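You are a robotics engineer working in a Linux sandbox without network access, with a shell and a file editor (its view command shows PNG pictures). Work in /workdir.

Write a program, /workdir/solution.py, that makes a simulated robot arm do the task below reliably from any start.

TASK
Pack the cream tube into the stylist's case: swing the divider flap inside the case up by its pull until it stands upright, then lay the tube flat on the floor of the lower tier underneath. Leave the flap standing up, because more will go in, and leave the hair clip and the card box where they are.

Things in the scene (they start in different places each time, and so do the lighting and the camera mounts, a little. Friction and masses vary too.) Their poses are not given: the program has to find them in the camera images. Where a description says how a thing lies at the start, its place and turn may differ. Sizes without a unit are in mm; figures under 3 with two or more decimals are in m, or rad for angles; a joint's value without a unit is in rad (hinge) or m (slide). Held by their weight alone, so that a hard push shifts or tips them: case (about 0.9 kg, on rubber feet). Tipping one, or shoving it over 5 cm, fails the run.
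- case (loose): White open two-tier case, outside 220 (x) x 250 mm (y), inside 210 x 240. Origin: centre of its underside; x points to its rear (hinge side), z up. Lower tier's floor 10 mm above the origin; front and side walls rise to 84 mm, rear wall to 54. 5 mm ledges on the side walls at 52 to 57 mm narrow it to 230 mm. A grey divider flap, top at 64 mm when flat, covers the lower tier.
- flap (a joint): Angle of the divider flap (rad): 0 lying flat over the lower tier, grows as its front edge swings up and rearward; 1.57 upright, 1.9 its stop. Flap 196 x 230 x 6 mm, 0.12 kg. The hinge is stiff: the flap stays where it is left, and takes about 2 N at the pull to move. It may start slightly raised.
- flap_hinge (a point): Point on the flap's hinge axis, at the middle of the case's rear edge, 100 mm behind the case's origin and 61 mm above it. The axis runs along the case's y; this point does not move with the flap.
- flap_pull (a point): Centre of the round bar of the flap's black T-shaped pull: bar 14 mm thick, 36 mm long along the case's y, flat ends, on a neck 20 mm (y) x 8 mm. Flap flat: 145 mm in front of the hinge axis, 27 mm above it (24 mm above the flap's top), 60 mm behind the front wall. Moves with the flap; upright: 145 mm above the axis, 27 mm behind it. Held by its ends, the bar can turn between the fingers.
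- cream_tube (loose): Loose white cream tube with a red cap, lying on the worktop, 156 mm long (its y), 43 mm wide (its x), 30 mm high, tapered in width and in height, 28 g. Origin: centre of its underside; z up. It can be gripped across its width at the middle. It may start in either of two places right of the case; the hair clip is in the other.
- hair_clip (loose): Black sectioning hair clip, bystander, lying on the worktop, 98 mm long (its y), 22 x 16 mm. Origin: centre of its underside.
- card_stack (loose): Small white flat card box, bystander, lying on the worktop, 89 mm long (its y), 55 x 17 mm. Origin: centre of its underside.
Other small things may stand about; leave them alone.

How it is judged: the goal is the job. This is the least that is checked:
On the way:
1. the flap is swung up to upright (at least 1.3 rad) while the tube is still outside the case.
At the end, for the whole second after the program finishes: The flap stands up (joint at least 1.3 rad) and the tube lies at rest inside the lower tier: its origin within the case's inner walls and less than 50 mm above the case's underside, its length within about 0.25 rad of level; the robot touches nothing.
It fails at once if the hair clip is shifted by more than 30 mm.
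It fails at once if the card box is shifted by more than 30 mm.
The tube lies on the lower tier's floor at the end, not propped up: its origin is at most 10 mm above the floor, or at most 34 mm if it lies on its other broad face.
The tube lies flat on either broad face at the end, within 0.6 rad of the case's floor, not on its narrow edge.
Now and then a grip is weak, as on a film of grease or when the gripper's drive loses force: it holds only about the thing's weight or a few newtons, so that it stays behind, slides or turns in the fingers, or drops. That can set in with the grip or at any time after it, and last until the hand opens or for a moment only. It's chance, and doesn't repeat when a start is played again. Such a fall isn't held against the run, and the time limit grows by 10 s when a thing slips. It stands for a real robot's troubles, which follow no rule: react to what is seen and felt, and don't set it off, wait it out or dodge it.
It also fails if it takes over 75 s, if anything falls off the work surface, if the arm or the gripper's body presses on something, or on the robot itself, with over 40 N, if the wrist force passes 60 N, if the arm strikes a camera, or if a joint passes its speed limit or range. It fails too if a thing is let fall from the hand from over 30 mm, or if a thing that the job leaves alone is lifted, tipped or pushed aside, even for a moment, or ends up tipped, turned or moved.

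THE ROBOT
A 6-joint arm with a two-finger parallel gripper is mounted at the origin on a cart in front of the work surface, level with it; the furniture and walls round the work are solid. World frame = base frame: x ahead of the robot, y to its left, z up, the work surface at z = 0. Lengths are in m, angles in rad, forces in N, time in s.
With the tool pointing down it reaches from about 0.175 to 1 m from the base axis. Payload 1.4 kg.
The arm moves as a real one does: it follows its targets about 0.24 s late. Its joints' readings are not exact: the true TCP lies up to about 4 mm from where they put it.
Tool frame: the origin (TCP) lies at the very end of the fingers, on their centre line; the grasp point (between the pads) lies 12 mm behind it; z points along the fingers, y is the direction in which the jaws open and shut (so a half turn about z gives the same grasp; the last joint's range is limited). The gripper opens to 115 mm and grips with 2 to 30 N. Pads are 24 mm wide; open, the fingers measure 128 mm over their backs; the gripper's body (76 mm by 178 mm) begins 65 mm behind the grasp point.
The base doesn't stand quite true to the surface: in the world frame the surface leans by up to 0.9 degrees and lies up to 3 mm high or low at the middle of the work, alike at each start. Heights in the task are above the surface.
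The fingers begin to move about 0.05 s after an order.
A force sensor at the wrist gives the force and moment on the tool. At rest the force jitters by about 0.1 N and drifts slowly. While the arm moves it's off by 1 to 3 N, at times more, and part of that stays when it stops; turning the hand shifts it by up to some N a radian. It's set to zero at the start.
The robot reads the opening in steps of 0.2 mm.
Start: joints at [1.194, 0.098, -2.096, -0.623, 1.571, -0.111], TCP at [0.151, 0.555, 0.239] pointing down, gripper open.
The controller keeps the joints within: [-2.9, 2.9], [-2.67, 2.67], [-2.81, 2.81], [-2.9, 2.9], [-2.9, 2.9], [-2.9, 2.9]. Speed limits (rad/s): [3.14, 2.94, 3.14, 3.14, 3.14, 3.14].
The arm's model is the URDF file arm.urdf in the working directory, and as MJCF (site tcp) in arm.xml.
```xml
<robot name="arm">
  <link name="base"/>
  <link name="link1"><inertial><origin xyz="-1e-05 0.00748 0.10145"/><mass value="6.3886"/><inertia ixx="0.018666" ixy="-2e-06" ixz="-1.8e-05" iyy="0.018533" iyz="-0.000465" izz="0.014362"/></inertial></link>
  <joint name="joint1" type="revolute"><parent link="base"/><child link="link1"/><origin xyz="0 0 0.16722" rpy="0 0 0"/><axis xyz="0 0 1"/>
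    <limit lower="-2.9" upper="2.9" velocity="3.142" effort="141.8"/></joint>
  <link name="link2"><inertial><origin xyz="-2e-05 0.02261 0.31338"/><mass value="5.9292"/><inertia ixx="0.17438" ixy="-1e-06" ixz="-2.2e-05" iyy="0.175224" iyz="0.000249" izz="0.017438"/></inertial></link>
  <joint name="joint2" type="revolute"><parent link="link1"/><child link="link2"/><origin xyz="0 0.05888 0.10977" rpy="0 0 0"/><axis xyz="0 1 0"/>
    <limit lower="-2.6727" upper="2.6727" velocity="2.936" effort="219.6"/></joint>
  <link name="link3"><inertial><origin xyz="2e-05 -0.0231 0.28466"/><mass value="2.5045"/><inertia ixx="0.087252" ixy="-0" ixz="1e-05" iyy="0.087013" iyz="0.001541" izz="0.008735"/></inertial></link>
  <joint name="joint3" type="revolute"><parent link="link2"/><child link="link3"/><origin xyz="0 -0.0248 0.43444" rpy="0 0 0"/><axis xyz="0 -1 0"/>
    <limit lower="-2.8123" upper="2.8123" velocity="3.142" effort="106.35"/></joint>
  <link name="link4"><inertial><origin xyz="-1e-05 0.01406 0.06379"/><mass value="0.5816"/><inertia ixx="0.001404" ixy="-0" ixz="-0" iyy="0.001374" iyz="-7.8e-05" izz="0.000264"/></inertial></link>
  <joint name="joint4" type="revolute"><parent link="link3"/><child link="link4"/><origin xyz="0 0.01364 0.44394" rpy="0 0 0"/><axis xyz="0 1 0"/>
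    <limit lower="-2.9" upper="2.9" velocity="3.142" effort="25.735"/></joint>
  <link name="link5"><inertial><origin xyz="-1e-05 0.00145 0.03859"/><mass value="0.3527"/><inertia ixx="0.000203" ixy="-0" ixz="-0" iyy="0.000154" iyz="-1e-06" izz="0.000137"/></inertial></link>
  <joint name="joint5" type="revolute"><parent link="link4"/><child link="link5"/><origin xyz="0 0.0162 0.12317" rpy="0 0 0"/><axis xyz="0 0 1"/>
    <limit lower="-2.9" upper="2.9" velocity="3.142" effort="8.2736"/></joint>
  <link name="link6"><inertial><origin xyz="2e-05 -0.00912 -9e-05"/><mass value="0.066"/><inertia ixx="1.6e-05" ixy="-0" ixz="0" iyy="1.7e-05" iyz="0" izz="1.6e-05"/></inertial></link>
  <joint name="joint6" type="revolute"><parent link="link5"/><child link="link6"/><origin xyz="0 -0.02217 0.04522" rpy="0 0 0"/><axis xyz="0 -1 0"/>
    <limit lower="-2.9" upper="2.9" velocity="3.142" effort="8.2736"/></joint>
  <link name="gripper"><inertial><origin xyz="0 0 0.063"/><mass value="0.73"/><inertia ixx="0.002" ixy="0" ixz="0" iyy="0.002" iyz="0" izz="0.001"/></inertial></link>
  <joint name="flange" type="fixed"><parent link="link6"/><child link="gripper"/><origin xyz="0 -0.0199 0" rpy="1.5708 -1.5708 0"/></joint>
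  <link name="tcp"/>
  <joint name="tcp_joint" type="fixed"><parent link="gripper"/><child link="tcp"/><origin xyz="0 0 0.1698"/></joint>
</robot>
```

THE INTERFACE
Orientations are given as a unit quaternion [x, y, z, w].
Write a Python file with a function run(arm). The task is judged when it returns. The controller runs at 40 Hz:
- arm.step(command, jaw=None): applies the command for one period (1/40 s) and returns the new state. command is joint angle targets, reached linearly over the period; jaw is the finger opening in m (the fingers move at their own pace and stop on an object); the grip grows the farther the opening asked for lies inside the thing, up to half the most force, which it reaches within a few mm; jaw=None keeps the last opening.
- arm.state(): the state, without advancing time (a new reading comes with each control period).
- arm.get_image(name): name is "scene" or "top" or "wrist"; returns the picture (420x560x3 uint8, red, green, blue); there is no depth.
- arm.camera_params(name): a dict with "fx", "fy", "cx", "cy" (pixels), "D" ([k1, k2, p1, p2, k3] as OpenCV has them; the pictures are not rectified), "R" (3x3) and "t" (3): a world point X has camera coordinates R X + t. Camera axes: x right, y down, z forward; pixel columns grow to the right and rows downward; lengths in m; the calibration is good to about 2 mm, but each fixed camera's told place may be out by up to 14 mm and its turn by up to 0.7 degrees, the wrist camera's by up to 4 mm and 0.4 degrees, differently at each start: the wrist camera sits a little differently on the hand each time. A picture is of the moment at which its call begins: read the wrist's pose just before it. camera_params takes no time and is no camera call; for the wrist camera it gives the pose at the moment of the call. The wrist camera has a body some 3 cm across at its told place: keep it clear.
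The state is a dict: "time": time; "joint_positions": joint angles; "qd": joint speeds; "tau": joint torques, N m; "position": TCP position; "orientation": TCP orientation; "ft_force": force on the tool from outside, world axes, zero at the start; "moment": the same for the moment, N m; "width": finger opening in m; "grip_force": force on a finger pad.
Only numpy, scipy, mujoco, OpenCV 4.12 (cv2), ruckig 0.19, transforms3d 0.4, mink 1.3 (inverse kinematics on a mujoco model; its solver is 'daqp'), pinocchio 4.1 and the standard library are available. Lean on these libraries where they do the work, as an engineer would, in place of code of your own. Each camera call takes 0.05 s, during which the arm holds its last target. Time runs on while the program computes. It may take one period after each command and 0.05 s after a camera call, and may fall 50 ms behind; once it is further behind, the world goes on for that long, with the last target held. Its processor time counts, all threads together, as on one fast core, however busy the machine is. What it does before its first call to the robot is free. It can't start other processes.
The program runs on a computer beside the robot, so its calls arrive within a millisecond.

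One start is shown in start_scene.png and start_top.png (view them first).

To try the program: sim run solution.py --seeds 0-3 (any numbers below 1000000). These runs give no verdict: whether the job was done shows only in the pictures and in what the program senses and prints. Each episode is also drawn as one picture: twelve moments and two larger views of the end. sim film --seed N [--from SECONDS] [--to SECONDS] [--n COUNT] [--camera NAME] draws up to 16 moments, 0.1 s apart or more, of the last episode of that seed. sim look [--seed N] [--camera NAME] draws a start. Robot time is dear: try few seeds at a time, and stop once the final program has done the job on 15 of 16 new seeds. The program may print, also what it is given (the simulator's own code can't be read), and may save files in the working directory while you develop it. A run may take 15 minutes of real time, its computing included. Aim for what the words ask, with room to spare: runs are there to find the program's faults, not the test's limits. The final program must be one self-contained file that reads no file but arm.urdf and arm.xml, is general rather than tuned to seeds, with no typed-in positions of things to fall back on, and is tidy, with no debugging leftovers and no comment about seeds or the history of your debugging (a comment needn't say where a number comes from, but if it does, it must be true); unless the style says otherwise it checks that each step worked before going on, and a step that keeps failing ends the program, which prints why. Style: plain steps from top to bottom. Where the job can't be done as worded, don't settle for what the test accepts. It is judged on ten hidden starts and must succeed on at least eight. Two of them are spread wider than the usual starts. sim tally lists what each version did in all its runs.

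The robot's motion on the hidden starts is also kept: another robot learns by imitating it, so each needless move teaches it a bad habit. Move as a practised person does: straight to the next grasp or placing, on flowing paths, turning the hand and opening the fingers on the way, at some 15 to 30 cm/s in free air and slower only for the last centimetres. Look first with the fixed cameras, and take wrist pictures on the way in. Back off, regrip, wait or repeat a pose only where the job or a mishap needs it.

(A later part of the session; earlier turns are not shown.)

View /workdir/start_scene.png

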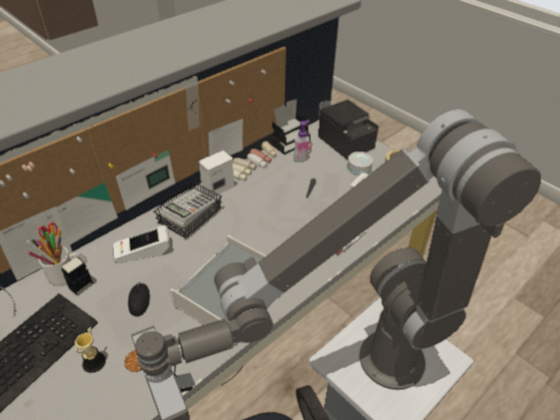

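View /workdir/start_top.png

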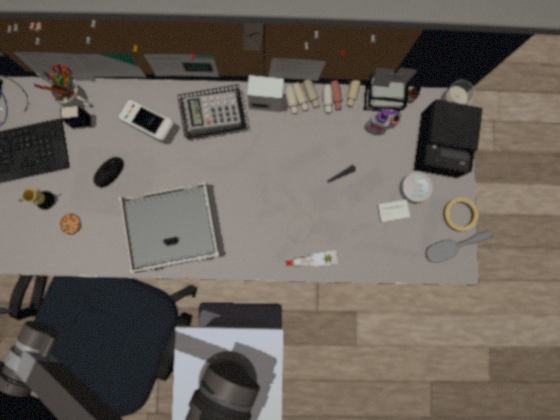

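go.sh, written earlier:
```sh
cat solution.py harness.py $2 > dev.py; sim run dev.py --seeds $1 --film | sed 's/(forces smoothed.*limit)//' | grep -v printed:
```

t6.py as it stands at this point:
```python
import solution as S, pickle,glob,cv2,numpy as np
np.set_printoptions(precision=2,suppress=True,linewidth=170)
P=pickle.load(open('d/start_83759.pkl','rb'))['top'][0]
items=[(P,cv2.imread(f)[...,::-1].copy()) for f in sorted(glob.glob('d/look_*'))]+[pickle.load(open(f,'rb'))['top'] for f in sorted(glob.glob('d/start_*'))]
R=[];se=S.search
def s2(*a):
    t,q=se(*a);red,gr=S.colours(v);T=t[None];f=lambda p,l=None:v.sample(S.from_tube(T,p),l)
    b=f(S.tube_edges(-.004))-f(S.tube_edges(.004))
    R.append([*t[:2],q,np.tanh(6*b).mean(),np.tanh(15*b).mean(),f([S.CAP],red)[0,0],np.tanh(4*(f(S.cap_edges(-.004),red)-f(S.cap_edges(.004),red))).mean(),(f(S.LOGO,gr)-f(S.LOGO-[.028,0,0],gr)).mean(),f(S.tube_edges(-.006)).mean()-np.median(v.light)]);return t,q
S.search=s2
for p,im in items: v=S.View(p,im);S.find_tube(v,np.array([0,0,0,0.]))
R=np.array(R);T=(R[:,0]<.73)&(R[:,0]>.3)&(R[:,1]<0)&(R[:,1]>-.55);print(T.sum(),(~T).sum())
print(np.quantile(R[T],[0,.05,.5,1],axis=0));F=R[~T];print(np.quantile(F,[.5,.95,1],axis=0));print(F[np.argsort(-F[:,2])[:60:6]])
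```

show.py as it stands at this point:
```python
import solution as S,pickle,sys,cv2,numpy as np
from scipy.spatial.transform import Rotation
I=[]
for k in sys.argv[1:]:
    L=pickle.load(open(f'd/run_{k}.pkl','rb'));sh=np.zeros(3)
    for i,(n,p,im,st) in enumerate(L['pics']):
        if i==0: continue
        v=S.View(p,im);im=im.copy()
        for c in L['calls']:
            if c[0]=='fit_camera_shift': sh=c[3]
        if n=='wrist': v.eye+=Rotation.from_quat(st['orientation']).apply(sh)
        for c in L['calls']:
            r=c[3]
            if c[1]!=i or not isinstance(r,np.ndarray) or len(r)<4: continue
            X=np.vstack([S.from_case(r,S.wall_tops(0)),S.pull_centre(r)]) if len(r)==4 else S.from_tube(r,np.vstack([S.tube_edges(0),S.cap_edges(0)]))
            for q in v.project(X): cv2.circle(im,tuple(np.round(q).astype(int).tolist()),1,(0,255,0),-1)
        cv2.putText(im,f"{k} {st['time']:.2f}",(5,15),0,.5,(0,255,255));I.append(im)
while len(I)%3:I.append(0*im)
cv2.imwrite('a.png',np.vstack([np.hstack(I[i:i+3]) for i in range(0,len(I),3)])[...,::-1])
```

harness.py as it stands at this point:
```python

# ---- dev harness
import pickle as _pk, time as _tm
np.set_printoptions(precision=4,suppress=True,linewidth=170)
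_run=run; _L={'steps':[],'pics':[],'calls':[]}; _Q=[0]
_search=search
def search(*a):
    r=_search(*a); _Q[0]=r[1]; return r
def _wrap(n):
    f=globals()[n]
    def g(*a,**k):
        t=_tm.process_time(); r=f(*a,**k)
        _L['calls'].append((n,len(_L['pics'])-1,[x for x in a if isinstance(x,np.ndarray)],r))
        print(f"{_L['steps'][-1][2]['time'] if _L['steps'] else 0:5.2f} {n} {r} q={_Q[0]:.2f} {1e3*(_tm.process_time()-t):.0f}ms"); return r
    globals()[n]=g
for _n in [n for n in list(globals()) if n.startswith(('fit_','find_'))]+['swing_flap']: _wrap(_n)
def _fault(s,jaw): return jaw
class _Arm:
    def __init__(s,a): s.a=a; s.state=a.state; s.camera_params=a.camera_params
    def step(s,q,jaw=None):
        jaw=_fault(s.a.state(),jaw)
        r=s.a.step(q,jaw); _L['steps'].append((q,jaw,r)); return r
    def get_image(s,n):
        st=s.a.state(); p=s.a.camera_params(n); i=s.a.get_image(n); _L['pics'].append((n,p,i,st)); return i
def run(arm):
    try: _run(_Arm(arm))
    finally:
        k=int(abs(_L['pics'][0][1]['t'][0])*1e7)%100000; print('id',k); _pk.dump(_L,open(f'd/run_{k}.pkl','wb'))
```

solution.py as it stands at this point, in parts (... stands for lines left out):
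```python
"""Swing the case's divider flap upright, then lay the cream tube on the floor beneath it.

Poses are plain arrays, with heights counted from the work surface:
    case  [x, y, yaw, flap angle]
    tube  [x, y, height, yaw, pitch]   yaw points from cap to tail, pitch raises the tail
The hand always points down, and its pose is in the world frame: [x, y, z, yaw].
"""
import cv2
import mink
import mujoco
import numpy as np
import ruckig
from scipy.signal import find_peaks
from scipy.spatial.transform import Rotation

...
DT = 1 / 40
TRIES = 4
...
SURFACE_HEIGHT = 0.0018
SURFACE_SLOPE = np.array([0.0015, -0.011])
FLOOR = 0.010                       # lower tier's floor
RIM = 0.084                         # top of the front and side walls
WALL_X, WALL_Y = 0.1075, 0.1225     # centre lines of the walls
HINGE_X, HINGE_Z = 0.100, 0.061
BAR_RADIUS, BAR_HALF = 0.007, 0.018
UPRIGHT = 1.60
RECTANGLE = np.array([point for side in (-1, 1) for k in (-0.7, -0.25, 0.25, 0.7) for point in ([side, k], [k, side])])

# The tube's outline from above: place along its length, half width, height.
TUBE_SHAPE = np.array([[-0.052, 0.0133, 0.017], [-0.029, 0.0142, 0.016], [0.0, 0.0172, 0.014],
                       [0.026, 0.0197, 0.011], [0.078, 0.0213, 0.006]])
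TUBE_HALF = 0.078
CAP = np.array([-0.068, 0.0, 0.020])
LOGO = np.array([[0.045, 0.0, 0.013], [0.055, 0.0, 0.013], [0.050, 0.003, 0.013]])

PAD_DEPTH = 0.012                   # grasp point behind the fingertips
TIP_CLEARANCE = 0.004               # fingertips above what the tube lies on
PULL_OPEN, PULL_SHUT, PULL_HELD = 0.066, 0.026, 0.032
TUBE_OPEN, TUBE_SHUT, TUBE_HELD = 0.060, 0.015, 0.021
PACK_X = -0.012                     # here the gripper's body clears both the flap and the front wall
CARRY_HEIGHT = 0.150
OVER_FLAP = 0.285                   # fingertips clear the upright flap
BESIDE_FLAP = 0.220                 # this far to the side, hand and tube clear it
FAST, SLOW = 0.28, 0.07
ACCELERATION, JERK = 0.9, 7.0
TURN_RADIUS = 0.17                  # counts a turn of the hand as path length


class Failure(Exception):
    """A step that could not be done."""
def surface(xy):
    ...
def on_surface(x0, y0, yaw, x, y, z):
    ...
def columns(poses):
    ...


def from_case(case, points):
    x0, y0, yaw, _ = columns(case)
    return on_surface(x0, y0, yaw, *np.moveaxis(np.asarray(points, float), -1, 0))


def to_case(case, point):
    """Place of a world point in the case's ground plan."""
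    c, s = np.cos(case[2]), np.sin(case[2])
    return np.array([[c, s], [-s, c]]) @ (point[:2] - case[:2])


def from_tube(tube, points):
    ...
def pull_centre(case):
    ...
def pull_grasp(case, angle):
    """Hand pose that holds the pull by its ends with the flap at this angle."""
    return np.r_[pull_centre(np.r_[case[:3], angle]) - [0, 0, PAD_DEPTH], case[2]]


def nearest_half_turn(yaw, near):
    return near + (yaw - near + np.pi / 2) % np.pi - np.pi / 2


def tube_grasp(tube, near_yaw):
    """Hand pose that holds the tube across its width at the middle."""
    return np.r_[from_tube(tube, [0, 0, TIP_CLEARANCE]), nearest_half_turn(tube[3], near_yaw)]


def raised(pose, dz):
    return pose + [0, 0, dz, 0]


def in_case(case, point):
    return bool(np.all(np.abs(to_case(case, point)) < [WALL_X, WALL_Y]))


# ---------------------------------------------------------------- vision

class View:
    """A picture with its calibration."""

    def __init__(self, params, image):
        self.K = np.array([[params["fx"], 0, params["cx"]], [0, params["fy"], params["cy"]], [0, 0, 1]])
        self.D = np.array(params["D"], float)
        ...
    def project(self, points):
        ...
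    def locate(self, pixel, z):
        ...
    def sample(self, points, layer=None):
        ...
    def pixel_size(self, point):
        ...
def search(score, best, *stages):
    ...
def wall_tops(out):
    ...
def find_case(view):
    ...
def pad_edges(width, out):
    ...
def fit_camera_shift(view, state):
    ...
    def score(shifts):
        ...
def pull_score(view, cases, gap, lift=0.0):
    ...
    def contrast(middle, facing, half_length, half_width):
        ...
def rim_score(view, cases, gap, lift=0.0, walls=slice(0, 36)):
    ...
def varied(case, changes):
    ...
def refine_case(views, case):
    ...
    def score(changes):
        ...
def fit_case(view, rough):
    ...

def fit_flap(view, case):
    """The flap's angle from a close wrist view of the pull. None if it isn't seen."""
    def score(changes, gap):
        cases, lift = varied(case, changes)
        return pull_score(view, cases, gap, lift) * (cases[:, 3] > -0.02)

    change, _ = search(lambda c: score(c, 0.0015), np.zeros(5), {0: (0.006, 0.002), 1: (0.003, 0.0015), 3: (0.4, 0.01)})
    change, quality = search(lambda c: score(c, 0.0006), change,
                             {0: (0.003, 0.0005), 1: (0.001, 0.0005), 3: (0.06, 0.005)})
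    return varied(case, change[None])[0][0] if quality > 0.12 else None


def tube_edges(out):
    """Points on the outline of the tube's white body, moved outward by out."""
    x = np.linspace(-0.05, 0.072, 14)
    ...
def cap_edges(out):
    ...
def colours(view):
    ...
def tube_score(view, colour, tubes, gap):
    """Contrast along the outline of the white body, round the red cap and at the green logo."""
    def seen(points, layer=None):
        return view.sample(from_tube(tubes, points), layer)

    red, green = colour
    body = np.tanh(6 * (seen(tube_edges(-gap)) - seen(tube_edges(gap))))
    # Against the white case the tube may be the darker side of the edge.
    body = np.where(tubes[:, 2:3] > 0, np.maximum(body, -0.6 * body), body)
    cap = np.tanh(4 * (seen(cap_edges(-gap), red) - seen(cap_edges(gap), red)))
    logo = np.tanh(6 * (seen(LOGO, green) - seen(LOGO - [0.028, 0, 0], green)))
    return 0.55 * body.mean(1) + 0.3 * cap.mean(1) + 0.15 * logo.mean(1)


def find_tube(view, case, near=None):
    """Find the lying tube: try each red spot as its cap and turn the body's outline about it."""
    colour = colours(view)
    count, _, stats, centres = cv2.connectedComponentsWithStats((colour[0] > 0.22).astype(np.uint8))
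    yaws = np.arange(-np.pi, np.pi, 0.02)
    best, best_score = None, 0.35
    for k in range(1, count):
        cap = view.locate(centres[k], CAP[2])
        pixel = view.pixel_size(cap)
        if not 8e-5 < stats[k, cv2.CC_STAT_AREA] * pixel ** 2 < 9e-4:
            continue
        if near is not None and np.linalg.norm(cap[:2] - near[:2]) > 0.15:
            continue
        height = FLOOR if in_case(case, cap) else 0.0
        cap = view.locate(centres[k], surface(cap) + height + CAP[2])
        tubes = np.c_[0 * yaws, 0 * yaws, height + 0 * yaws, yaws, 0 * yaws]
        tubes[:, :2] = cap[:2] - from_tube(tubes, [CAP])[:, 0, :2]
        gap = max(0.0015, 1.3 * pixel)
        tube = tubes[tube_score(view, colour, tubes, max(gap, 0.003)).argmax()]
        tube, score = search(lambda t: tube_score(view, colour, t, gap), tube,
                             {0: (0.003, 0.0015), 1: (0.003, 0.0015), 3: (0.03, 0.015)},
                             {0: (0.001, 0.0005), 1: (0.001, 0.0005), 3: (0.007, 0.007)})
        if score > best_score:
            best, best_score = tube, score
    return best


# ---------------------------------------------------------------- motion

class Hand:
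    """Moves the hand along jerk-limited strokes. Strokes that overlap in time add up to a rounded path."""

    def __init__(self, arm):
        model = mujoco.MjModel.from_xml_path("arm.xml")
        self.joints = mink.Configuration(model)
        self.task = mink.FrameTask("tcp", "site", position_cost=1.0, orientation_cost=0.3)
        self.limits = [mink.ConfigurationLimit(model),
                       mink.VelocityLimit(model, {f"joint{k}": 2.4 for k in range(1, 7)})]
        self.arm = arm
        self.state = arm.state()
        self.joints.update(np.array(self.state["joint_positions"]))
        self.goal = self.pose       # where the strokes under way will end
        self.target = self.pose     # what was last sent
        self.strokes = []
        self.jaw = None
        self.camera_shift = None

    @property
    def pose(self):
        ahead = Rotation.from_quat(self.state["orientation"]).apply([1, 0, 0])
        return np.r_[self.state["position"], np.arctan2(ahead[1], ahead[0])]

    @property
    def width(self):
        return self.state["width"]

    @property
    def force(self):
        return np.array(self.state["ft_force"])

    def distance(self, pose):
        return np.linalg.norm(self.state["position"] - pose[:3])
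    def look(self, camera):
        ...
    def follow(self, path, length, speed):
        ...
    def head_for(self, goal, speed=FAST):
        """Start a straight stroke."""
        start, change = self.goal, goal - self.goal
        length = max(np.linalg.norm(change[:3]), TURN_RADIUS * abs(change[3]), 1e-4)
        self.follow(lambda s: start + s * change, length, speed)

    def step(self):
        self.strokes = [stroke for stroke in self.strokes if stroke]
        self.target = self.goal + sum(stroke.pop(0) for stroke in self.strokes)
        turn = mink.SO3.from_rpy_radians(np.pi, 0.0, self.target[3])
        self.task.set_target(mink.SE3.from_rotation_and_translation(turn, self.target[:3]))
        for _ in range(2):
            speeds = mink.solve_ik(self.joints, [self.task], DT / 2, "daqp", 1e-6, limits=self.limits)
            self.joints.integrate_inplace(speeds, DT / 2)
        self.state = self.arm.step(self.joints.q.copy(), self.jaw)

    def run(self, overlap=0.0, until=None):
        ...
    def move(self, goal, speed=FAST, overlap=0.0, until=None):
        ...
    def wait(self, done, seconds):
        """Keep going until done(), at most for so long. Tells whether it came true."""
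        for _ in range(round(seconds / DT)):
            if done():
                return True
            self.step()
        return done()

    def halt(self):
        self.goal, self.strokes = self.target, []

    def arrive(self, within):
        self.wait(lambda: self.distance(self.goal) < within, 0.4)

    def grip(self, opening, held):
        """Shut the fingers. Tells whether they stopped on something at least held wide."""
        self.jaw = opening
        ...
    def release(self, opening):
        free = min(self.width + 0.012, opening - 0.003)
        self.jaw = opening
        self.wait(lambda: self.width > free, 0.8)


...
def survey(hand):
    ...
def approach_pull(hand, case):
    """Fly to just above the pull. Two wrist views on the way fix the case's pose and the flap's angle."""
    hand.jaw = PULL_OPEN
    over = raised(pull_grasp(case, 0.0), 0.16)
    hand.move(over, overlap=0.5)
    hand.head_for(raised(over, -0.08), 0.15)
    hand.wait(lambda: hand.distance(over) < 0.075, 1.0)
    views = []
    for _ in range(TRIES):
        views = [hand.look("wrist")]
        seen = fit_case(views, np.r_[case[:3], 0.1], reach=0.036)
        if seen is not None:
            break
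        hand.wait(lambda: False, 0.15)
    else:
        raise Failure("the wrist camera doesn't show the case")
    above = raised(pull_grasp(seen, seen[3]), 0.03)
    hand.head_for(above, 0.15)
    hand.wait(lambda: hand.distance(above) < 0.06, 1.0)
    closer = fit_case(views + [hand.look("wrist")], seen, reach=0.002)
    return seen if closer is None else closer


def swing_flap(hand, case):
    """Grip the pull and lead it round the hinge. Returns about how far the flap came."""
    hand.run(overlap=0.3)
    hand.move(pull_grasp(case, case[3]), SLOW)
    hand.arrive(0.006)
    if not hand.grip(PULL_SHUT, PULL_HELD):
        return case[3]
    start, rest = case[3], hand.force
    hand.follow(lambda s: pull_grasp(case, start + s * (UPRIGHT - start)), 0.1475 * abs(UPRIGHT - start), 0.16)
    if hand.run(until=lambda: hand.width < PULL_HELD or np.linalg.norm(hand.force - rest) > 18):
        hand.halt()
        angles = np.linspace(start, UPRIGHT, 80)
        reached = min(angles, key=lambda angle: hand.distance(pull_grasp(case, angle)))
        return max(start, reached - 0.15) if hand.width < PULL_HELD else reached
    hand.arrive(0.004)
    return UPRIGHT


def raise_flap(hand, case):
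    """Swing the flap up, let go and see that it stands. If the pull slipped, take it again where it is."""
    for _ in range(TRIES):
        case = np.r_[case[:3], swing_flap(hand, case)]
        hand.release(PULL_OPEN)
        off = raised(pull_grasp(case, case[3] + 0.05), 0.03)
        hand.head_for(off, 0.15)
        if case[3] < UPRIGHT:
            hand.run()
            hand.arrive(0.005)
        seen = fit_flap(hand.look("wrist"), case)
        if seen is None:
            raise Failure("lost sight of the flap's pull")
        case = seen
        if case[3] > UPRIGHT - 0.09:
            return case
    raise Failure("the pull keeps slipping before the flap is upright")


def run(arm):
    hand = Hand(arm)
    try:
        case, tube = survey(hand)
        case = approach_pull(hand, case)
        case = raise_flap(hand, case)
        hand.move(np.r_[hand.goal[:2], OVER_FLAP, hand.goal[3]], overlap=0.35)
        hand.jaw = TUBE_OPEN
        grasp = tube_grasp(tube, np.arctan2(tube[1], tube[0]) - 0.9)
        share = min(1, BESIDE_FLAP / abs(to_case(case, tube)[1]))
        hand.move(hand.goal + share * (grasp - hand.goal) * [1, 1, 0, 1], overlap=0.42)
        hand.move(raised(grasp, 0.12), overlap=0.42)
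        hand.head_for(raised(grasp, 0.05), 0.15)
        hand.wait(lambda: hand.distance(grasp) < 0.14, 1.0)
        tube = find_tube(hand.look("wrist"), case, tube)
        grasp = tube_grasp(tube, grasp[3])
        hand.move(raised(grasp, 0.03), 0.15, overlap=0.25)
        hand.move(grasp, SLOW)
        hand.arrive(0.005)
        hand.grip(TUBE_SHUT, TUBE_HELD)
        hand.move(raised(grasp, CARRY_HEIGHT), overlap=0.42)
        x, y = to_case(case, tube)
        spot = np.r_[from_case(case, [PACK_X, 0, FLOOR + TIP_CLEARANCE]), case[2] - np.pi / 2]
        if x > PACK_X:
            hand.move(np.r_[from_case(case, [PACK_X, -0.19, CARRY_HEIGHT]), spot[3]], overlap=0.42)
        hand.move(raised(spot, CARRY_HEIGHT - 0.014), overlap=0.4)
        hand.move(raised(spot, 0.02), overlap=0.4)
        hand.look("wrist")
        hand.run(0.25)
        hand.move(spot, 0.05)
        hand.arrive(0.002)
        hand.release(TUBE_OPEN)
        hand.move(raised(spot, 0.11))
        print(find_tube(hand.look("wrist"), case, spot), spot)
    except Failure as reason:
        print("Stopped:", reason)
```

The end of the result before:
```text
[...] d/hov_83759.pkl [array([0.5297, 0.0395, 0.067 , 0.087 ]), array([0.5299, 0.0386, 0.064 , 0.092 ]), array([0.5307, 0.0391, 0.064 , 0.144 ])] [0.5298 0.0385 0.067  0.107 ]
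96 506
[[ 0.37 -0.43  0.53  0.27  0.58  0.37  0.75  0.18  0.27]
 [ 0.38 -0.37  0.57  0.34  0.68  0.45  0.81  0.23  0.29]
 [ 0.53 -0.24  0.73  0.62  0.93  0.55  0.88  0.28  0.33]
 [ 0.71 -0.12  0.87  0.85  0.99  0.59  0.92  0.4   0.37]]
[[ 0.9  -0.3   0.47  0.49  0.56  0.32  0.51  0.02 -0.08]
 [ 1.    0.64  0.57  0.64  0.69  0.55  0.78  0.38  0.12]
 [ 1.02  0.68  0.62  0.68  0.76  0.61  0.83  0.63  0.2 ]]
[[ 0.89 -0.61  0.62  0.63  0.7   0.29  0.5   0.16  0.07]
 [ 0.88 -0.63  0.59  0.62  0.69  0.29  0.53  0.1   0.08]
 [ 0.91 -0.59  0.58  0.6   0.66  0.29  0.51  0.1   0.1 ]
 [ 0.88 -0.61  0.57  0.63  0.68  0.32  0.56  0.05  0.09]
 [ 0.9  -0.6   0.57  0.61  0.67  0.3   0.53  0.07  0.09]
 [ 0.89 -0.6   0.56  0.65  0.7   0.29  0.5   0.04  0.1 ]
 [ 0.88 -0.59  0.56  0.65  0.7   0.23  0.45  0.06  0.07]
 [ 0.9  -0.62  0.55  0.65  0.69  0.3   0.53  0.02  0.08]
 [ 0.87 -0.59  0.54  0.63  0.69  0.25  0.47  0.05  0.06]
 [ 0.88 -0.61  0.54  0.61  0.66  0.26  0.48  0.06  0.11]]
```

```bash
cd /workdir; python3 - <<'E'
s=open('solution.py').read()
s=s.replace("np.tanh(6 * (seen(tube_edges","np.tanh(13 * (seen(tube_edges")
a=s.index('def find_tube');b=s.index('# ---------------------------------------------------------------- motion')
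s=s[:a]+'''def find_tube(view, case, near=None, pitches=(0.0,)):
    """Find the resting tube: try each red spot as its cap and turn the body's outline about it.

    With a pitch other than zero the tube leans on a wall of the case, its lower end on the ground.
    """
    colour = colours(view)
    count, _, stats, centres = cv2.connectedComponentsWithStats((colour[0] > 0.25).astype(np.uint8))
    yaws = np.arange(-np.pi, np.pi, 0.02)
    best, best_rank = None, -np.inf
    for k, pitch in itertools.product(range(1, count), pitches):
        cap = view.locate(centres[k], CAP[2] + 2 * TUBE_HALF * max(0, -np.sin(pitch)))
        pixel = view.pixel_size(cap)
        if not 8e-5 < stats[k, cv2.CC_STAT_AREA] * pixel ** 2 < 9e-4:
            continue
        if near is not None and np.linalg.norm(cap[:2] - near[:2]) > 0.3:
            continue
        tubes = np.c_[0 * yaws, 0 * yaws, 0 * yaws, yaws, pitch + 0 * yaws]
        tubes[:, :2] = cap[:2] - from_tube(tubes, [CAP])[:, 0, :2]
        tubes[:, 2] = FLOOR * in_case(case, tubes) + 0.073 * abs(np.sin(pitch))
        caps = from_tube(tubes, [CAP])[:, 0]
        tubes[:, :2] += (view.locate(centres[k], caps[:, 2]) - caps)[:, :2]
        if pitch:
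            upper = from_tube(tubes, np.outer(np.linspace(0, TUBE_HALF, 6), [np.sign(pitch), 0, 0]))
            tubes = tubes[wall_distance(case, upper).min(1) < 0.02]
            if not len(tubes):
                continue
        gap = max(0.0015, 1.3 * pixel)
        tube = tubes[tube_score(view, colour, tubes, max(gap, 0.003)).argmax()]
        tube, score = search(lambda t: tube_score(view, colour, t, gap), tube,
                             {0: (0.003, 0.0015), 1: (0.003, 0.0015), 3: (0.03, 0.015)},
                             {0: (0.001, 0.0005), 1: (0.001, 0.0005), 3: (0.007, 0.007)})
        whiteness = view.sample(from_tube(tube[None], tube_edges(-0.006))).mean()
        rank = score + 0.6 * whiteness - 0.04 * bool(pitch)
        if score > 0.45 and rank > best_rank:
            best, best_rank = tube, rank
    return best


def fit_held_tube(view, hand_pose, tube_yaw, tip):
    """How far the held tube has slid toward its tail, and its pitch about the grip."""
    colour = colours(view)
    pivot = hand_pose[:3] + [0, 0, TUBE_AXIS - tip - surface(hand_pose)]
    pivot[:2] += SURFACE_SLOPE * pivot[2]

    def score(changes):
        slide, pitch, sink, side, turn = changes.T
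        ahead = slide * np.cos(pitch) + TUBE_AXIS * np.sin(pitch)
        c, s = np.cos(tube_yaw), np.sin(tube_yaw)
        origin = pivot + np.c_[c * ahead - s * side, s * ahead + c * side,
                               slide * np.sin(pitch) - TUBE_AXIS * np.cos(pitch) - sink]
        fit = tube_score(view, colour, np.c_[origin, tube_yaw + turn, pitch], 0.002)
        return fit - 0.04 * abs(pitch) - abs(slide)

    change, _ = search(score, np.zeros(5), {0: (0.03, 0.01), 1: (1.3, 0.1), 2: (0.005, 0.005), 4: (0.08, 0.04)},
                       {0: (0.006, 0.003), 1: (0.1, 0.05), 2: (0.003, 0.003), 3: (0.001, 0.001), 4: (0.02, 0.02)})
    return change[:2]


'''+s[b:]
s=s.replace("import cv2\n","import itertools\n\nimport cv2\n",1)
s=s.replace("TUBE_HALF = 0.078\n","TUBE_HALF = 0.078\nTUBE_AXIS = 0.014                   # height of its widest line at the middle\n")
s=s.replace('''    """Place of a world point in the case's ground plan."""''','''    """Place of world points in the case's ground plan."""''')
s=s.replace("return np.array([[c, s], [-s, c]]) @ (point[:2] - case[:2])","return (points[..., :2] - case[:2]) @ [[c, -s], [s, c]]").replace("def to_case(case, point)","def to_case(case, points)")
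s=s.replace('''def in_case(case, point):
    return bool(np.all(np.abs(to_case(case, point)) < [WALL_X, WALL_Y]))
''','''def in_case(case, points):
    return (abs(to_case(case, points)) < [WALL_X, WALL_Y]).all(-1)


def wall_distance(case, points):
    return abs((abs(to_case(case, points)) - [WALL_X, WALL_Y]).max(-1))
''')
open('solution.py','w').write(s)
E
cat > t7.py <<'E'
import solution as S, pickle,glob,cv2,numpy as np
np.set_printoptions(precision=3,suppress=True,linewidth=170)
P=pickle.load(open('d/start_83759.pkl','rb'))['top'][0]
items=[(f[7:10],P,cv2.imread(f)[...,::-1].copy()) for f in sorted(glob.glob('d/look_*'))]+[(f[8:-4],*pickle.load(open(f,'rb'))['top']) for f in sorted(glob.glob('d/start_*'))]
R=[]
for n,p,im in items:
    v=S.View(p,im);c=S.find_case(v);t=S.find_tube(v,c)
    az=np.arctan2(t[1],t[0])-np.arcsin(.064/np.hypot(*t[:2]));L=t[:2]-np.outer(np.linspace(0,.26,27),[np.cos(az),np.sin(az)])
    q=S.to_case(c,L);d=np.hypot(q[:,0]-.1,np.maximum(abs(q[:,1])-.115,0)).min()
    R.append([int(n),d-.03,*S.to_case(c,t),t[3]+np.pi/2-c[2],*c[:3],*t[:2]])
R=np.array(R);print(R[np.argsort(R[:,1])[:8]]);print(R[np.argsort(-R[:,3])[:5]]);print(R.min(0),R.max(0),sep='\n')
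E
python3 t7.py
```

```text
[[  120.        0.038     0.178    -0.224    -0.051     0.503     0.049     0.12      0.706    -0.152]
 [  125.        0.067     0.168    -0.229     0.181     0.497     0.06     -0.2       0.616    -0.198]
 [  158.        0.106     0.17     -0.27     -0.239     0.545     0.114    -0.12      0.682    -0.174]
 [  135.        0.108     0.165    -0.277    -0.343     0.506     0.134    -0.04      0.66     -0.149]
 [  113.        0.112     0.019    -0.231    -0.246     0.54      0.079     0.04      0.568    -0.151]
 [26604.        0.118     0.175    -0.286     0.114     0.543     0.091    -0.16      0.669    -0.219]
 [  128.        0.12      0.115    -0.286     0.471     0.495     0.067    -0.04      0.599    -0.224]
 [  167.        0.122     0.105    -0.286     0.269     0.517     0.113     0.12      0.655    -0.159]]
[[120.      0.038   0.178  -0.224  -0.051   0.503   0.049   0.12    0.706  -0.152]
 [125.      0.067   0.168  -0.229   0.181   0.497   0.06   -0.2     0.616  -0.198]
 [113.      0.112   0.019  -0.231  -0.246   0.54    0.079   0.04    0.568  -0.151]
 [116.      0.288  -0.185  -0.256  -0.639   0.499   0.112   0.24    0.38   -0.18 ]
 [115.      0.225  -0.112  -0.256  -0.471   0.478   0.099   0.2     0.419  -0.174]]
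[100.      0.038  -0.279  -0.519  -0.738   0.433  -0.07   -0.28    0.369  -0.43 ]
[94394.        0.453     0.228    -0.224     0.709     0.607     0.231     0.28      0.706    -0.117]
```

```bash
cd /workdir; python3 - <<'E'
s=open('solution.py').read()
def rep(a,b):
    global s
    assert a in s,a
    s=s.replace(a,b)
rep("The hand always points down, and its pose is in the world frame: [x, y, z, yaw].","The hand's pose is in the world frame: [x, y, z, yaw, lean], pointing straight down at lean 0.")
rep("- [0, 0, PAD_DEPTH], case[2]]","- [0, 0, PAD_DEPTH], case[2], 0.0]")
rep("pose + [0, 0, dz, 0]","pose + [0, 0, dz, 0, 0]")
rep("np.arctan2(ahead[1], ahead[0])]","np.arctan2(ahead[1], ahead[0]), -np.arcsin(ahead[2])]")
rep("np.pi, 0.0, self.target[3]","np.pi, self.target[4], self.target[3]")
rep("TURN_RADIUS * abs(change[3])","TURN_RADIUS * abs(change[3:]).max()")
rep("PACK_X = -0.012 ","PACK_X = -0.008 ")
rep('''    change, _ = search(lambda c: score(c, 0.0015), np.zeros(5), {0: (0.006, 0.002), 1: (0.003, 0.0015), 3: (0.4, 0.01)})
    change, quality = search(lambda c: score(c, 0.0006), change,
                             {0: (0.003, 0.0005), 1: (0.001, 0.0005), 3: (0.06, 0.005)})
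''','''    # A low flap moves its pull along the line of sight: then the pull's size must tell, not its place.
    play = 0.004 if case[3] < 0.7 else 0.0
    change, _ = search(lambda c: score(c, 0.0015), np.zeros(5),
                       {0: (play, 0.002), 1: (0.003, 0.0015), 3: (0.4, 0.01)})
    change, quality = search(lambda c: score(c, 0.0006), change,
                             {0: (play / 2, 0.0005), 1: (0.001, 0.0005), 3: (0.06, 0.005)})
''')
a=s.index('def tube_grasp');b=s.index('def raised');s=s[:a]+s[b:]
rep('''# ---------------------------------------------------------------- vision
''','''def near_flap(case, points):
    """Whether the hand, with the tube, could touch the upright flap from these places."""
    return (abs(to_case(case, points) - [HINGE_X, 0]) < [0.1, BESIDE_FLAP]).all(-1)


def wrist_room(case, grasp):
    """Distance from the upright flap to the arm's wrist link, which runs low from the hand toward the base."""
    top = grasp[:2] + 0.19 * np.sin(grasp[4]) * np.array([np.cos(grasp[3]), np.sin(grasp[3])])
    heading = np.arctan2(top[1], top[0]) - np.arcsin(0.064 / np.linalg.norm(top))
    x, y = to_case(case, top - np.outer(np.linspace(0, 0.26, 27), [np.cos(heading), np.sin(heading)])).T
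    return np.hypot(x - HINGE_X, np.maximum(abs(y) - 0.115, 0)).min()


def tube_hold(tube, yaw, lean, tip):
    """Hand pose that holds the tube across its middle, the fingertips tip above its underside."""
    middle = from_tube(tube, [0, 0, TUBE_AXIS])
    return np.r_[middle + [0, 0, tip - TUBE_AXIS], yaw, lean]


def plan_tube_grasp(case, tube, near_yaw):
    """The hand's pose for gripping the tube, and the fingertips' height above the tube's underside."""
    yaw = nearest_half_turn(tube[3], near_yaw)
    lean = max((0.0, 0.12, 0.24, 0.36),
               key=lambda lean: min(wrist_room(case, np.r_[tube[:3], yaw, lean]), WRIST_ROOM))
    tip = TIP_CLEARANCE + 0.012 * np.sin(lean)
    body = on_surface(tube[0], tube[1], yaw, *np.meshgrid(np.linspace(-0.04, 0.04, 5), np.linspace(-0.09, 0.09, 10)), 0.0)
    if tube[2] < FLOOR and wall_distance(case, body).min() < 0.012:
        tip = 0.010                 # keeps the gripper's body above the wall
    return tube_hold(tube, yaw, lean, tip), tip


def packed(case, tube):
    """Whether the tube lies level with both ends inside the case."""
    return tube[4] == 0 and in_case(case, from_tube(tube, [[-0.07, 0, 0], [0.07, 0, 0]])).all()


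# ---------------------------------------------------------------- vision
''')
rep("FAST, SLOW","WRIST_ROOM = 0.060                  # wanted between the wrist link's axis and the flap\nFAST, SLOW")
rep('''    views = []
''','')
rep("seen = fit_case(views, np.r_[case[:3], 0.1], reach=0.036)","seen = fit_case(first, case)")
rep('''views = [hand.look("wrist")]''','''first = hand.look("wrist")''')
rep('''    closer = fit_case(views + [hand.look("wrist")], seen, reach=0.002)
    return seen if closer is None else closer
''','''    return refine_case([first, hand.look("wrist")], seen)[0]
''')
rep("hand.wait(lambda: False, 0.15)","hand.pause(0.15)")
rep('''    def halt(self):''','''    def pause(self, seconds):
        self.wait(lambda: False, seconds)

    def halt(self):''')
rep("hand.distance(over) < 0.075","hand.distance(over) < 0.07")
s=s[:s.index('def swing_flap')]+'''def swing_flap(hand, case):
    """Grip the pull and lead it round the hinge. Returns about how far the flap came."""
    start = case[3]
    hand.run(overlap=0.3)
    hand.move(pull_grasp(case, start), SLOW)
    hand.arrive(0.006)
    if not hand.grip(PULL_SHUT, PULL_HELD):
        return start
    strained = hand.force_guard(18)
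    hand.follow(lambda s: pull_grasp(case, start + s * (UPRIGHT - start)), 0.1475 * (UPRIGHT - start), 0.16)
    if hand.run(until=lambda: hand.width < PULL_HELD or strained()):
        hand.halt()
    else:
        hand.arrive(0.004)
    reached = min(np.linspace(start, UPRIGHT, 80), key=lambda angle: hand.distance(pull_grasp(case, angle)))
    return reached if hand.width > PULL_HELD else max(start, reached - 0.2)


def raise_flap(hand, case):
    """Swing the flap up, let go and see that it stands. If the pull slipped, take it again where it is."""
    for _ in range(TRIES):
        case = np.r_[case[:3], swing_flap(hand, case)]
        hand.release(PULL_OPEN)
        if case[3] < UPRIGHT - 0.1:
            hand.move(raised(pull_grasp(case, case[3] + 0.1), 0.02), 0.15)
            hand.arrive(0.008)
        case = fit_flap(hand.look("wrist"), case)
        if case is None:
            raise Failure("lost sight of the flap's pull")
        if case[3] > UPRIGHT - 0.1:
            return case
    raise Failure("the pull keeps slipping before the flap is upright")


def fly_to(hand, case, goal):
    """Head for a pose, rising over the upright flap as far as it is in the way."""
    line = np.linspace(hand.goal, goal, 40)
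    blocked = line[near_flap(case, line)]
    if len(blocked):
        for via in (hand.goal, blocked[-1]):
            hand.move(np.r_[via[:2], OVER_FLAP, via[3:]], overlap=0.38)
    hand.move(goal, overlap=0.42)


def grip_tube(hand, case, tube):
    """Come down on the tube, correcting by a wrist view on the way, and shut the fingers.

    Returns the tube's pose as seen and the fingertips' height on it, or None if nothing is held.
    """
    hand.jaw = TUBE_OPEN
    grasp, _ = plan_tube_grasp(case, tube, np.arctan2(tube[1], tube[0]) - 1.0)
    hand.wait(lambda: True, 0)
    fly_to(hand, case, raised(grasp, 0.12))
    hand.head_for(raised(grasp, 0.05), 0.15)
    hand.wait(lambda: hand.distance(raised(grasp, 0.09)) < 0.055 and hand.turn_left() < 0.25, 1.0)
    seen = find_tube(hand.look("wrist"), case, tube, LEANS if tube[4] else (0.0,))
    if seen is None or np.linalg.norm(seen[:2] - tube[:2]) > 0.05:
        return None
    grasp, tip = plan_tube_grasp(case, seen, grasp[3])
    hand.move(raised(grasp, 0.03), 0.15, overlap=0.25)
    if hand.move(grasp, SLOW, until=hand.force_guard(8)):
        hand.back_off()
        return None
    hand.arrive(0.005)
    return (seen, tip) if hand.grip(TUBE_SHUT, TUBE_HELD) else None


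def lay_tube(hand, case, tube, tip):
    """Carry the tube past the flap, lay it on the case's floor and let go. Stops early if the tube is lost."""
    def lost():
        return hand.width < TUBE_HELD

    grasp = hand.goal
    yaw = nearest_half_turn(case[2] + np.pi / 2, grasp[3])
    x = PACK_X - 0.196 * max(0.0, np.cos(case[3]))
    laid = np.r_[from_case(case, [x, 0, 0])[:2], FLOOR, tube[3] + yaw - grasp[3], 0.0]
    spot = tube_hold(laid, yaw, grasp[4], tip)

    way = [np.r_[grasp[:2], CARRY_HEIGHT, grasp[3:]], np.r_[spot[:2], CARRY_HEIGHT, spot[3:]]]
    start_x, start_y = to_case(case, grasp)
    if start_x > 0 and abs(start_y) > WALL_Y:
        way.insert(1, np.r_[from_case(case, [x, np.sign(start_y) * BESIDE_FLAP, 0])[:2], way[-1][2:]])
    if any(hand.move(via, overlap=0.42, until=lost) for via in way):
        return

    # A tube that has turned in the fingers is set down on its lower end and tipped level about it.
    view = hand.look("wrist")
    slide, pitch = fit_held_tube(view, hand.pose, tube[3] + hand.pose[3] - grasp[3], tip)
    along = np.array([np.cos(laid[3]), np.sin(laid[3]), 0, 0, 0])
    spot = spot - np.clip(slide, -0.015, 0.015) * along
    tilt, lower_end = (abs(pitch), slide - np.sign(pitch) * TUBE_HALF) if abs(pitch) > 0.25 else (0.0, 0.0)

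    def tipping(share):
        angle = tilt * (1 - share)
        return raised(spot + lower_end * (1 - np.cos(angle)) * along, abs(lower_end) * np.sin(angle))

    pressed = hand.force_guard(15)

    def trouble():
        return lost() or pressed()

    stopped = (hand.move(raised(tipping(0), 0.02), overlap=0.25, until=trouble)
               or hand.move(tipping(0), 0.05, overlap=0.15, until=trouble))
    if tilt and not stopped:
        hand.follow(tipping, abs(lower_end) * tilt, SLOW)
    if stopped or hand.run(until=trouble):
        hand.back_off()
        if not lost() and hand.distance(tipping(0)) > 0.025 and hand.pose[2] > tipping(0)[2]:
            raise Failure("something blocks the way down into the case")
    hand.arrive(0.002)
    hand.release(TUBE_OPEN)


def look_for_tube(hand, case):
    """Rise with open fingers and see where the tube lies now."""
    hand.jaw = TUBE_OPEN
    hand.halt()
    if hand.goal[2] < LOOK_HEIGHT - 0.02:
        hand.move(np.r_[hand.goal[:2], LOOK_HEIGHT, hand.goal[3:]])
    else:
        hand.pause(0.7)             # a fallen tube comes to rest
    for aside in (False, True):
        if aside:
            fly_to(hand, case, np.r_[from_case(case, [-0.1, 0.25, OVER_FLAP]), case[2], 0.0])
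            hand.run()
        for camera in ("wrist", "top"):
            tube = find_tube(hand.look(camera), case, None if aside else hand.pose, LEANS)
            if tube is not None:
                return tube
    raise Failure("lost sight of the tube")


def pack_tube(hand, case, tube):
    """Put the tube in the case and see that it lies there. After a slip, take it again where it is."""
    for _ in range(TRIES):
        held = grip_tube(hand, case, tube)
        if held:
            lay_tube(hand, case, *held)
        tube = look_for_tube(hand, case)
        if packed(case, tube):
            return
    raise Failure("the tube still doesn't lie flat in the case")


def run(arm):
    hand = Hand(arm)
    try:
        case, tube = survey(hand)
        case = approach_pull(hand, case)
        case = raise_flap(hand, case)
        pack_tube(hand, case, tube)
        print("Done: the flap stands upright and the tube lies in the case.")
    except Failure as reason:
        print("Stopped:", reason)
'''
rep("    hand.wait(lambda: True, 0)\n","")
rep("OVER_FLAP = ","LOOK_HEIGHT = 0.135\nOVER_FLAP = ")
rep("\nPAD_DEPTH =","LEANS = (0.0, -1.0, -0.8, -0.65, -0.5, -0.35, 0.35, 0.5, 0.65, 0.8, 1.0)    # pitches tried for a fallen tube\n\nPAD_DEPTH =")
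rep('''    @property
    def force(self):
        return np.array(self.state["ft_force"])

''','''    def force_guard(self, limit):
        """A test of whether the wrist force has changed by more than limit from now."""
        rest = np.array(self.state["ft_force"])
        return lambda: np.linalg.norm(self.state["ft_force"] - rest) > limit

    def turn_left(self):
        return np.arccos(np.cos(self.goal[3] - self.pose[3]))

''')
rep('''    def arrive(self''','''    def back_off(self):
        """Take back the lead that the target has over the hand, which has met something."""
        self.goal, self.strokes = raised(self.pose, 0.002), []
        self.pause(0.3)

    def arrive(self''')
rep("free = min(self.width + 0.012, opening - 0.003)","free = min(self.width + 0.008, opening - 0.003)")
open('solution.py','w').write(s)
E
sed -i 's/if c\[1\]!=i or/if c[1]!=i or c[0]=="fit_held_tube" or/' show.py
sed -i "s/+\['swing_flap'\]/+['swing_flap','refine_case']/" harness.py
sh go.sh 0,2,3,120
```

```text
seed 0: ran (15.75 s)
  peaks : {'wrist_N': 10.1, 'joint_speed': 0.27}
     0.00 find_case [0.5368 0.0375 0.04   0.    ] q=0.00 48ms
     0.00 find_tube [ 0.575  -0.341   0.     -1.8096  0.    ] q=0.90 30ms
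     2.48 fit_camera_shift [ 0.     -0.0025  0.    ] q=0.43 8ms
     2.48 find_peaks (array([ 4,  7, 11, 16, 19, 26, 31, 45, 54, 58, 64, 67, 78]), {}) q=0.43 0ms
     2.48 refine_case (array([0.5296, 0.042 , 0.064 , 0.1   ]), np.float32(1.0685023)) q=1.07 8ms
     2.48 fit_case [0.5296 0.042  0.064  0.1   ] q=1.07 36ms
     2.95 refine_case (array([0.5296, 0.0415, 0.064 , 0.094 ]), np.float32(1.0908968)) q=1.09 15ms
     6.08 swing_flap 1.6 q=1.09 168ms
     6.22 fit_flap [0.5296 0.0415 0.064  1.535 ] q=0.45 4ms
     8.70 find_tube [ 0.5747 -0.336   0.     -1.8016  0.    ] q=0.87 8ms
    11.93 fit_held_tube [0.   0.05] q=0.61 20ms
    14.40 find_tube [ 0.5162  0.0443  0.01   -1.4986  0.    ] q=0.39 31ms
    Done: the flap stands upright and the tube lies in the case.
    id 83759
seed 2: ran (15.3 s)
  peaks : {'wrist_N': 12.54, 'joint_speed': 0.32}
     0.00 find_case [ 0.4978  0.1271 -0.12   -0.    ] q=0.00 48ms
     0.00 find_tube [ 0.5501 -0.2496  0.     -2.0886  0.    ] q=0.83 36ms
     2.10 fit_camera_shift [ 0.    -0.001  0.   ] q=0.45 7ms
     2.10 find_peaks (array([ 3,  9, 12, 36, 42, 52, 58, 63, 74, 78]), {}) q=0.45 4ms
     2.10 refine_case (array([ 0.4843,  0.124 , -0.117 ,  0.14  ]), np.float32(1.1090722)) q=1.11 11ms
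     2.10 fit_case [ 0.4843  0.124  -0.117   0.14  ] q=1.11 41ms
     2.55 refine_case (array([ 0.4845,  0.125 , -0.117 ,  0.158 ]), np.float32(1.2147808)) q=1.21 16ms
     5.60 swing_flap 1.6 q=1.21 157ms
     5.75 fit_flap [ 0.4844  0.1245 -0.117   1.535 ] q=0.50 5ms
     8.18 find_tube [ 0.5433 -0.2478  0.     -2.0866  0.    ] q=0.87 11ms
    11.47 fit_held_tube [-0.006  0.   ] q=0.62 19ms
    13.95 find_tube [ 0.4674  0.1226  0.01   -1.6946  0.    ] q=0.40 28ms
    Done: the flap stands upright and the tube lies in the case.
    id 30099
seed 3: ran (15.62 s)
  peaks : {'wrist_N': 8.4, 'joint_speed': 0.26}
     0.00 find_case [ 0.5568 -0.0699  0.04    0.    ] q=0.00 51ms
     0.00 find_tube [ 0.5616 -0.3474  0.     -1.4166  0.    ] q=0.90 28ms
     2.85 fit_camera_shift [-0.     -0.0015  0.    ] q=0.60 7ms
     2.85 find_peaks (array([ 5,  8, 12, 21, 26, 29, 36, 44, 47, 53, 65, 70]), {}) q=0.60 0ms
     2.85 refine_case (array([ 0.5623, -0.0566,  0.055 ,  0.047 ]), np.float32(1.1671879)) q=1.17 8ms
     2.85 fit_case [ 0.5623 -0.0566  0.055   0.047 ] q=1.17 40ms
     3.35 refine_case (array([ 0.5623, -0.0571,  0.052 ,  0.041 ]), np.float32(1.163727)) q=1.16 14ms
     6.53 swing_flap 1.6 q=1.16 185ms
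     6.67 fit_flap [ 0.5623 -0.0581  0.052   1.54  ] q=0.43 0ms
     9.03 find_tube [ 0.5635 -0.3317  0.     -1.4166  0.    ] q=0.93 12ms
    11.82 fit_held_tube [0.003 0.   ] q=0.63 20ms
    14.28 find_tube [ 0.5477 -0.053   0.01   -1.5196  0.    ] q=0.37 32ms
    Done: the flap stands upright and the tube lies in the case.
    id 24388
seed 120: ran (15.45 s)
  peaks : {'wrist_N': 7.73, 'joint_speed': 0.41}
     0.00 find_case [0.4795 0.0011 0.12   0.    ] q=0.00 50ms
     0.00 find_tube [ 0.6818 -0.2038  0.     -1.5016  0.    ] q=0.85 28ms
     2.50 fit_camera_shift [-0.      0.0005  0.    ] q=0.51 8ms
     2.50 find_peaks (array([ 2,  6,  9, 16, 21, 25, 30, 33, 43, 55, 68, 74]), {}) q=0.51 0ms
     2.50 refine_case (array([0.4834, 0.0158, 0.123 , 0.134 ]), np.float32(0.9417244)) q=0.94 8ms
     2.50 fit_case [0.4834 0.0158 0.123  0.134 ] q=0.94 36ms
     2.95 refine_case (array([0.4829, 0.0167, 0.111 , 0.158 ]), np.float32(1.015578)) q=1.02 16ms
     5.80 swing_flap 1.581746835443038 q=1.02 154ms
     5.95 fit_flap [0.4829 0.0162 0.111  1.5417] q=0.56 1ms
     8.25 find_tube [ 0.6875 -0.1884  0.     -1.5236  0.    ] q=0.81 14ms
    11.62 fit_held_tube [-0.003  0.   ] q=0.65 18ms
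    14.10 find_tube [ 0.4692  0.0155  0.01   -1.4586  0.    ] q=0.46 28ms
    Done: the flap stands upright and the tube lies in the case.
    id 65398
seed 0 drawn, picture: /workdir/pics/film_29_0.png
seed 2 drawn, picture: /workdir/pics/film_29_2.png
seed 3 drawn, picture: /workdir/pics/film_29_3.png
seed 120 drawn, picture: /workdir/pics/film_29_120.png
4 run
```

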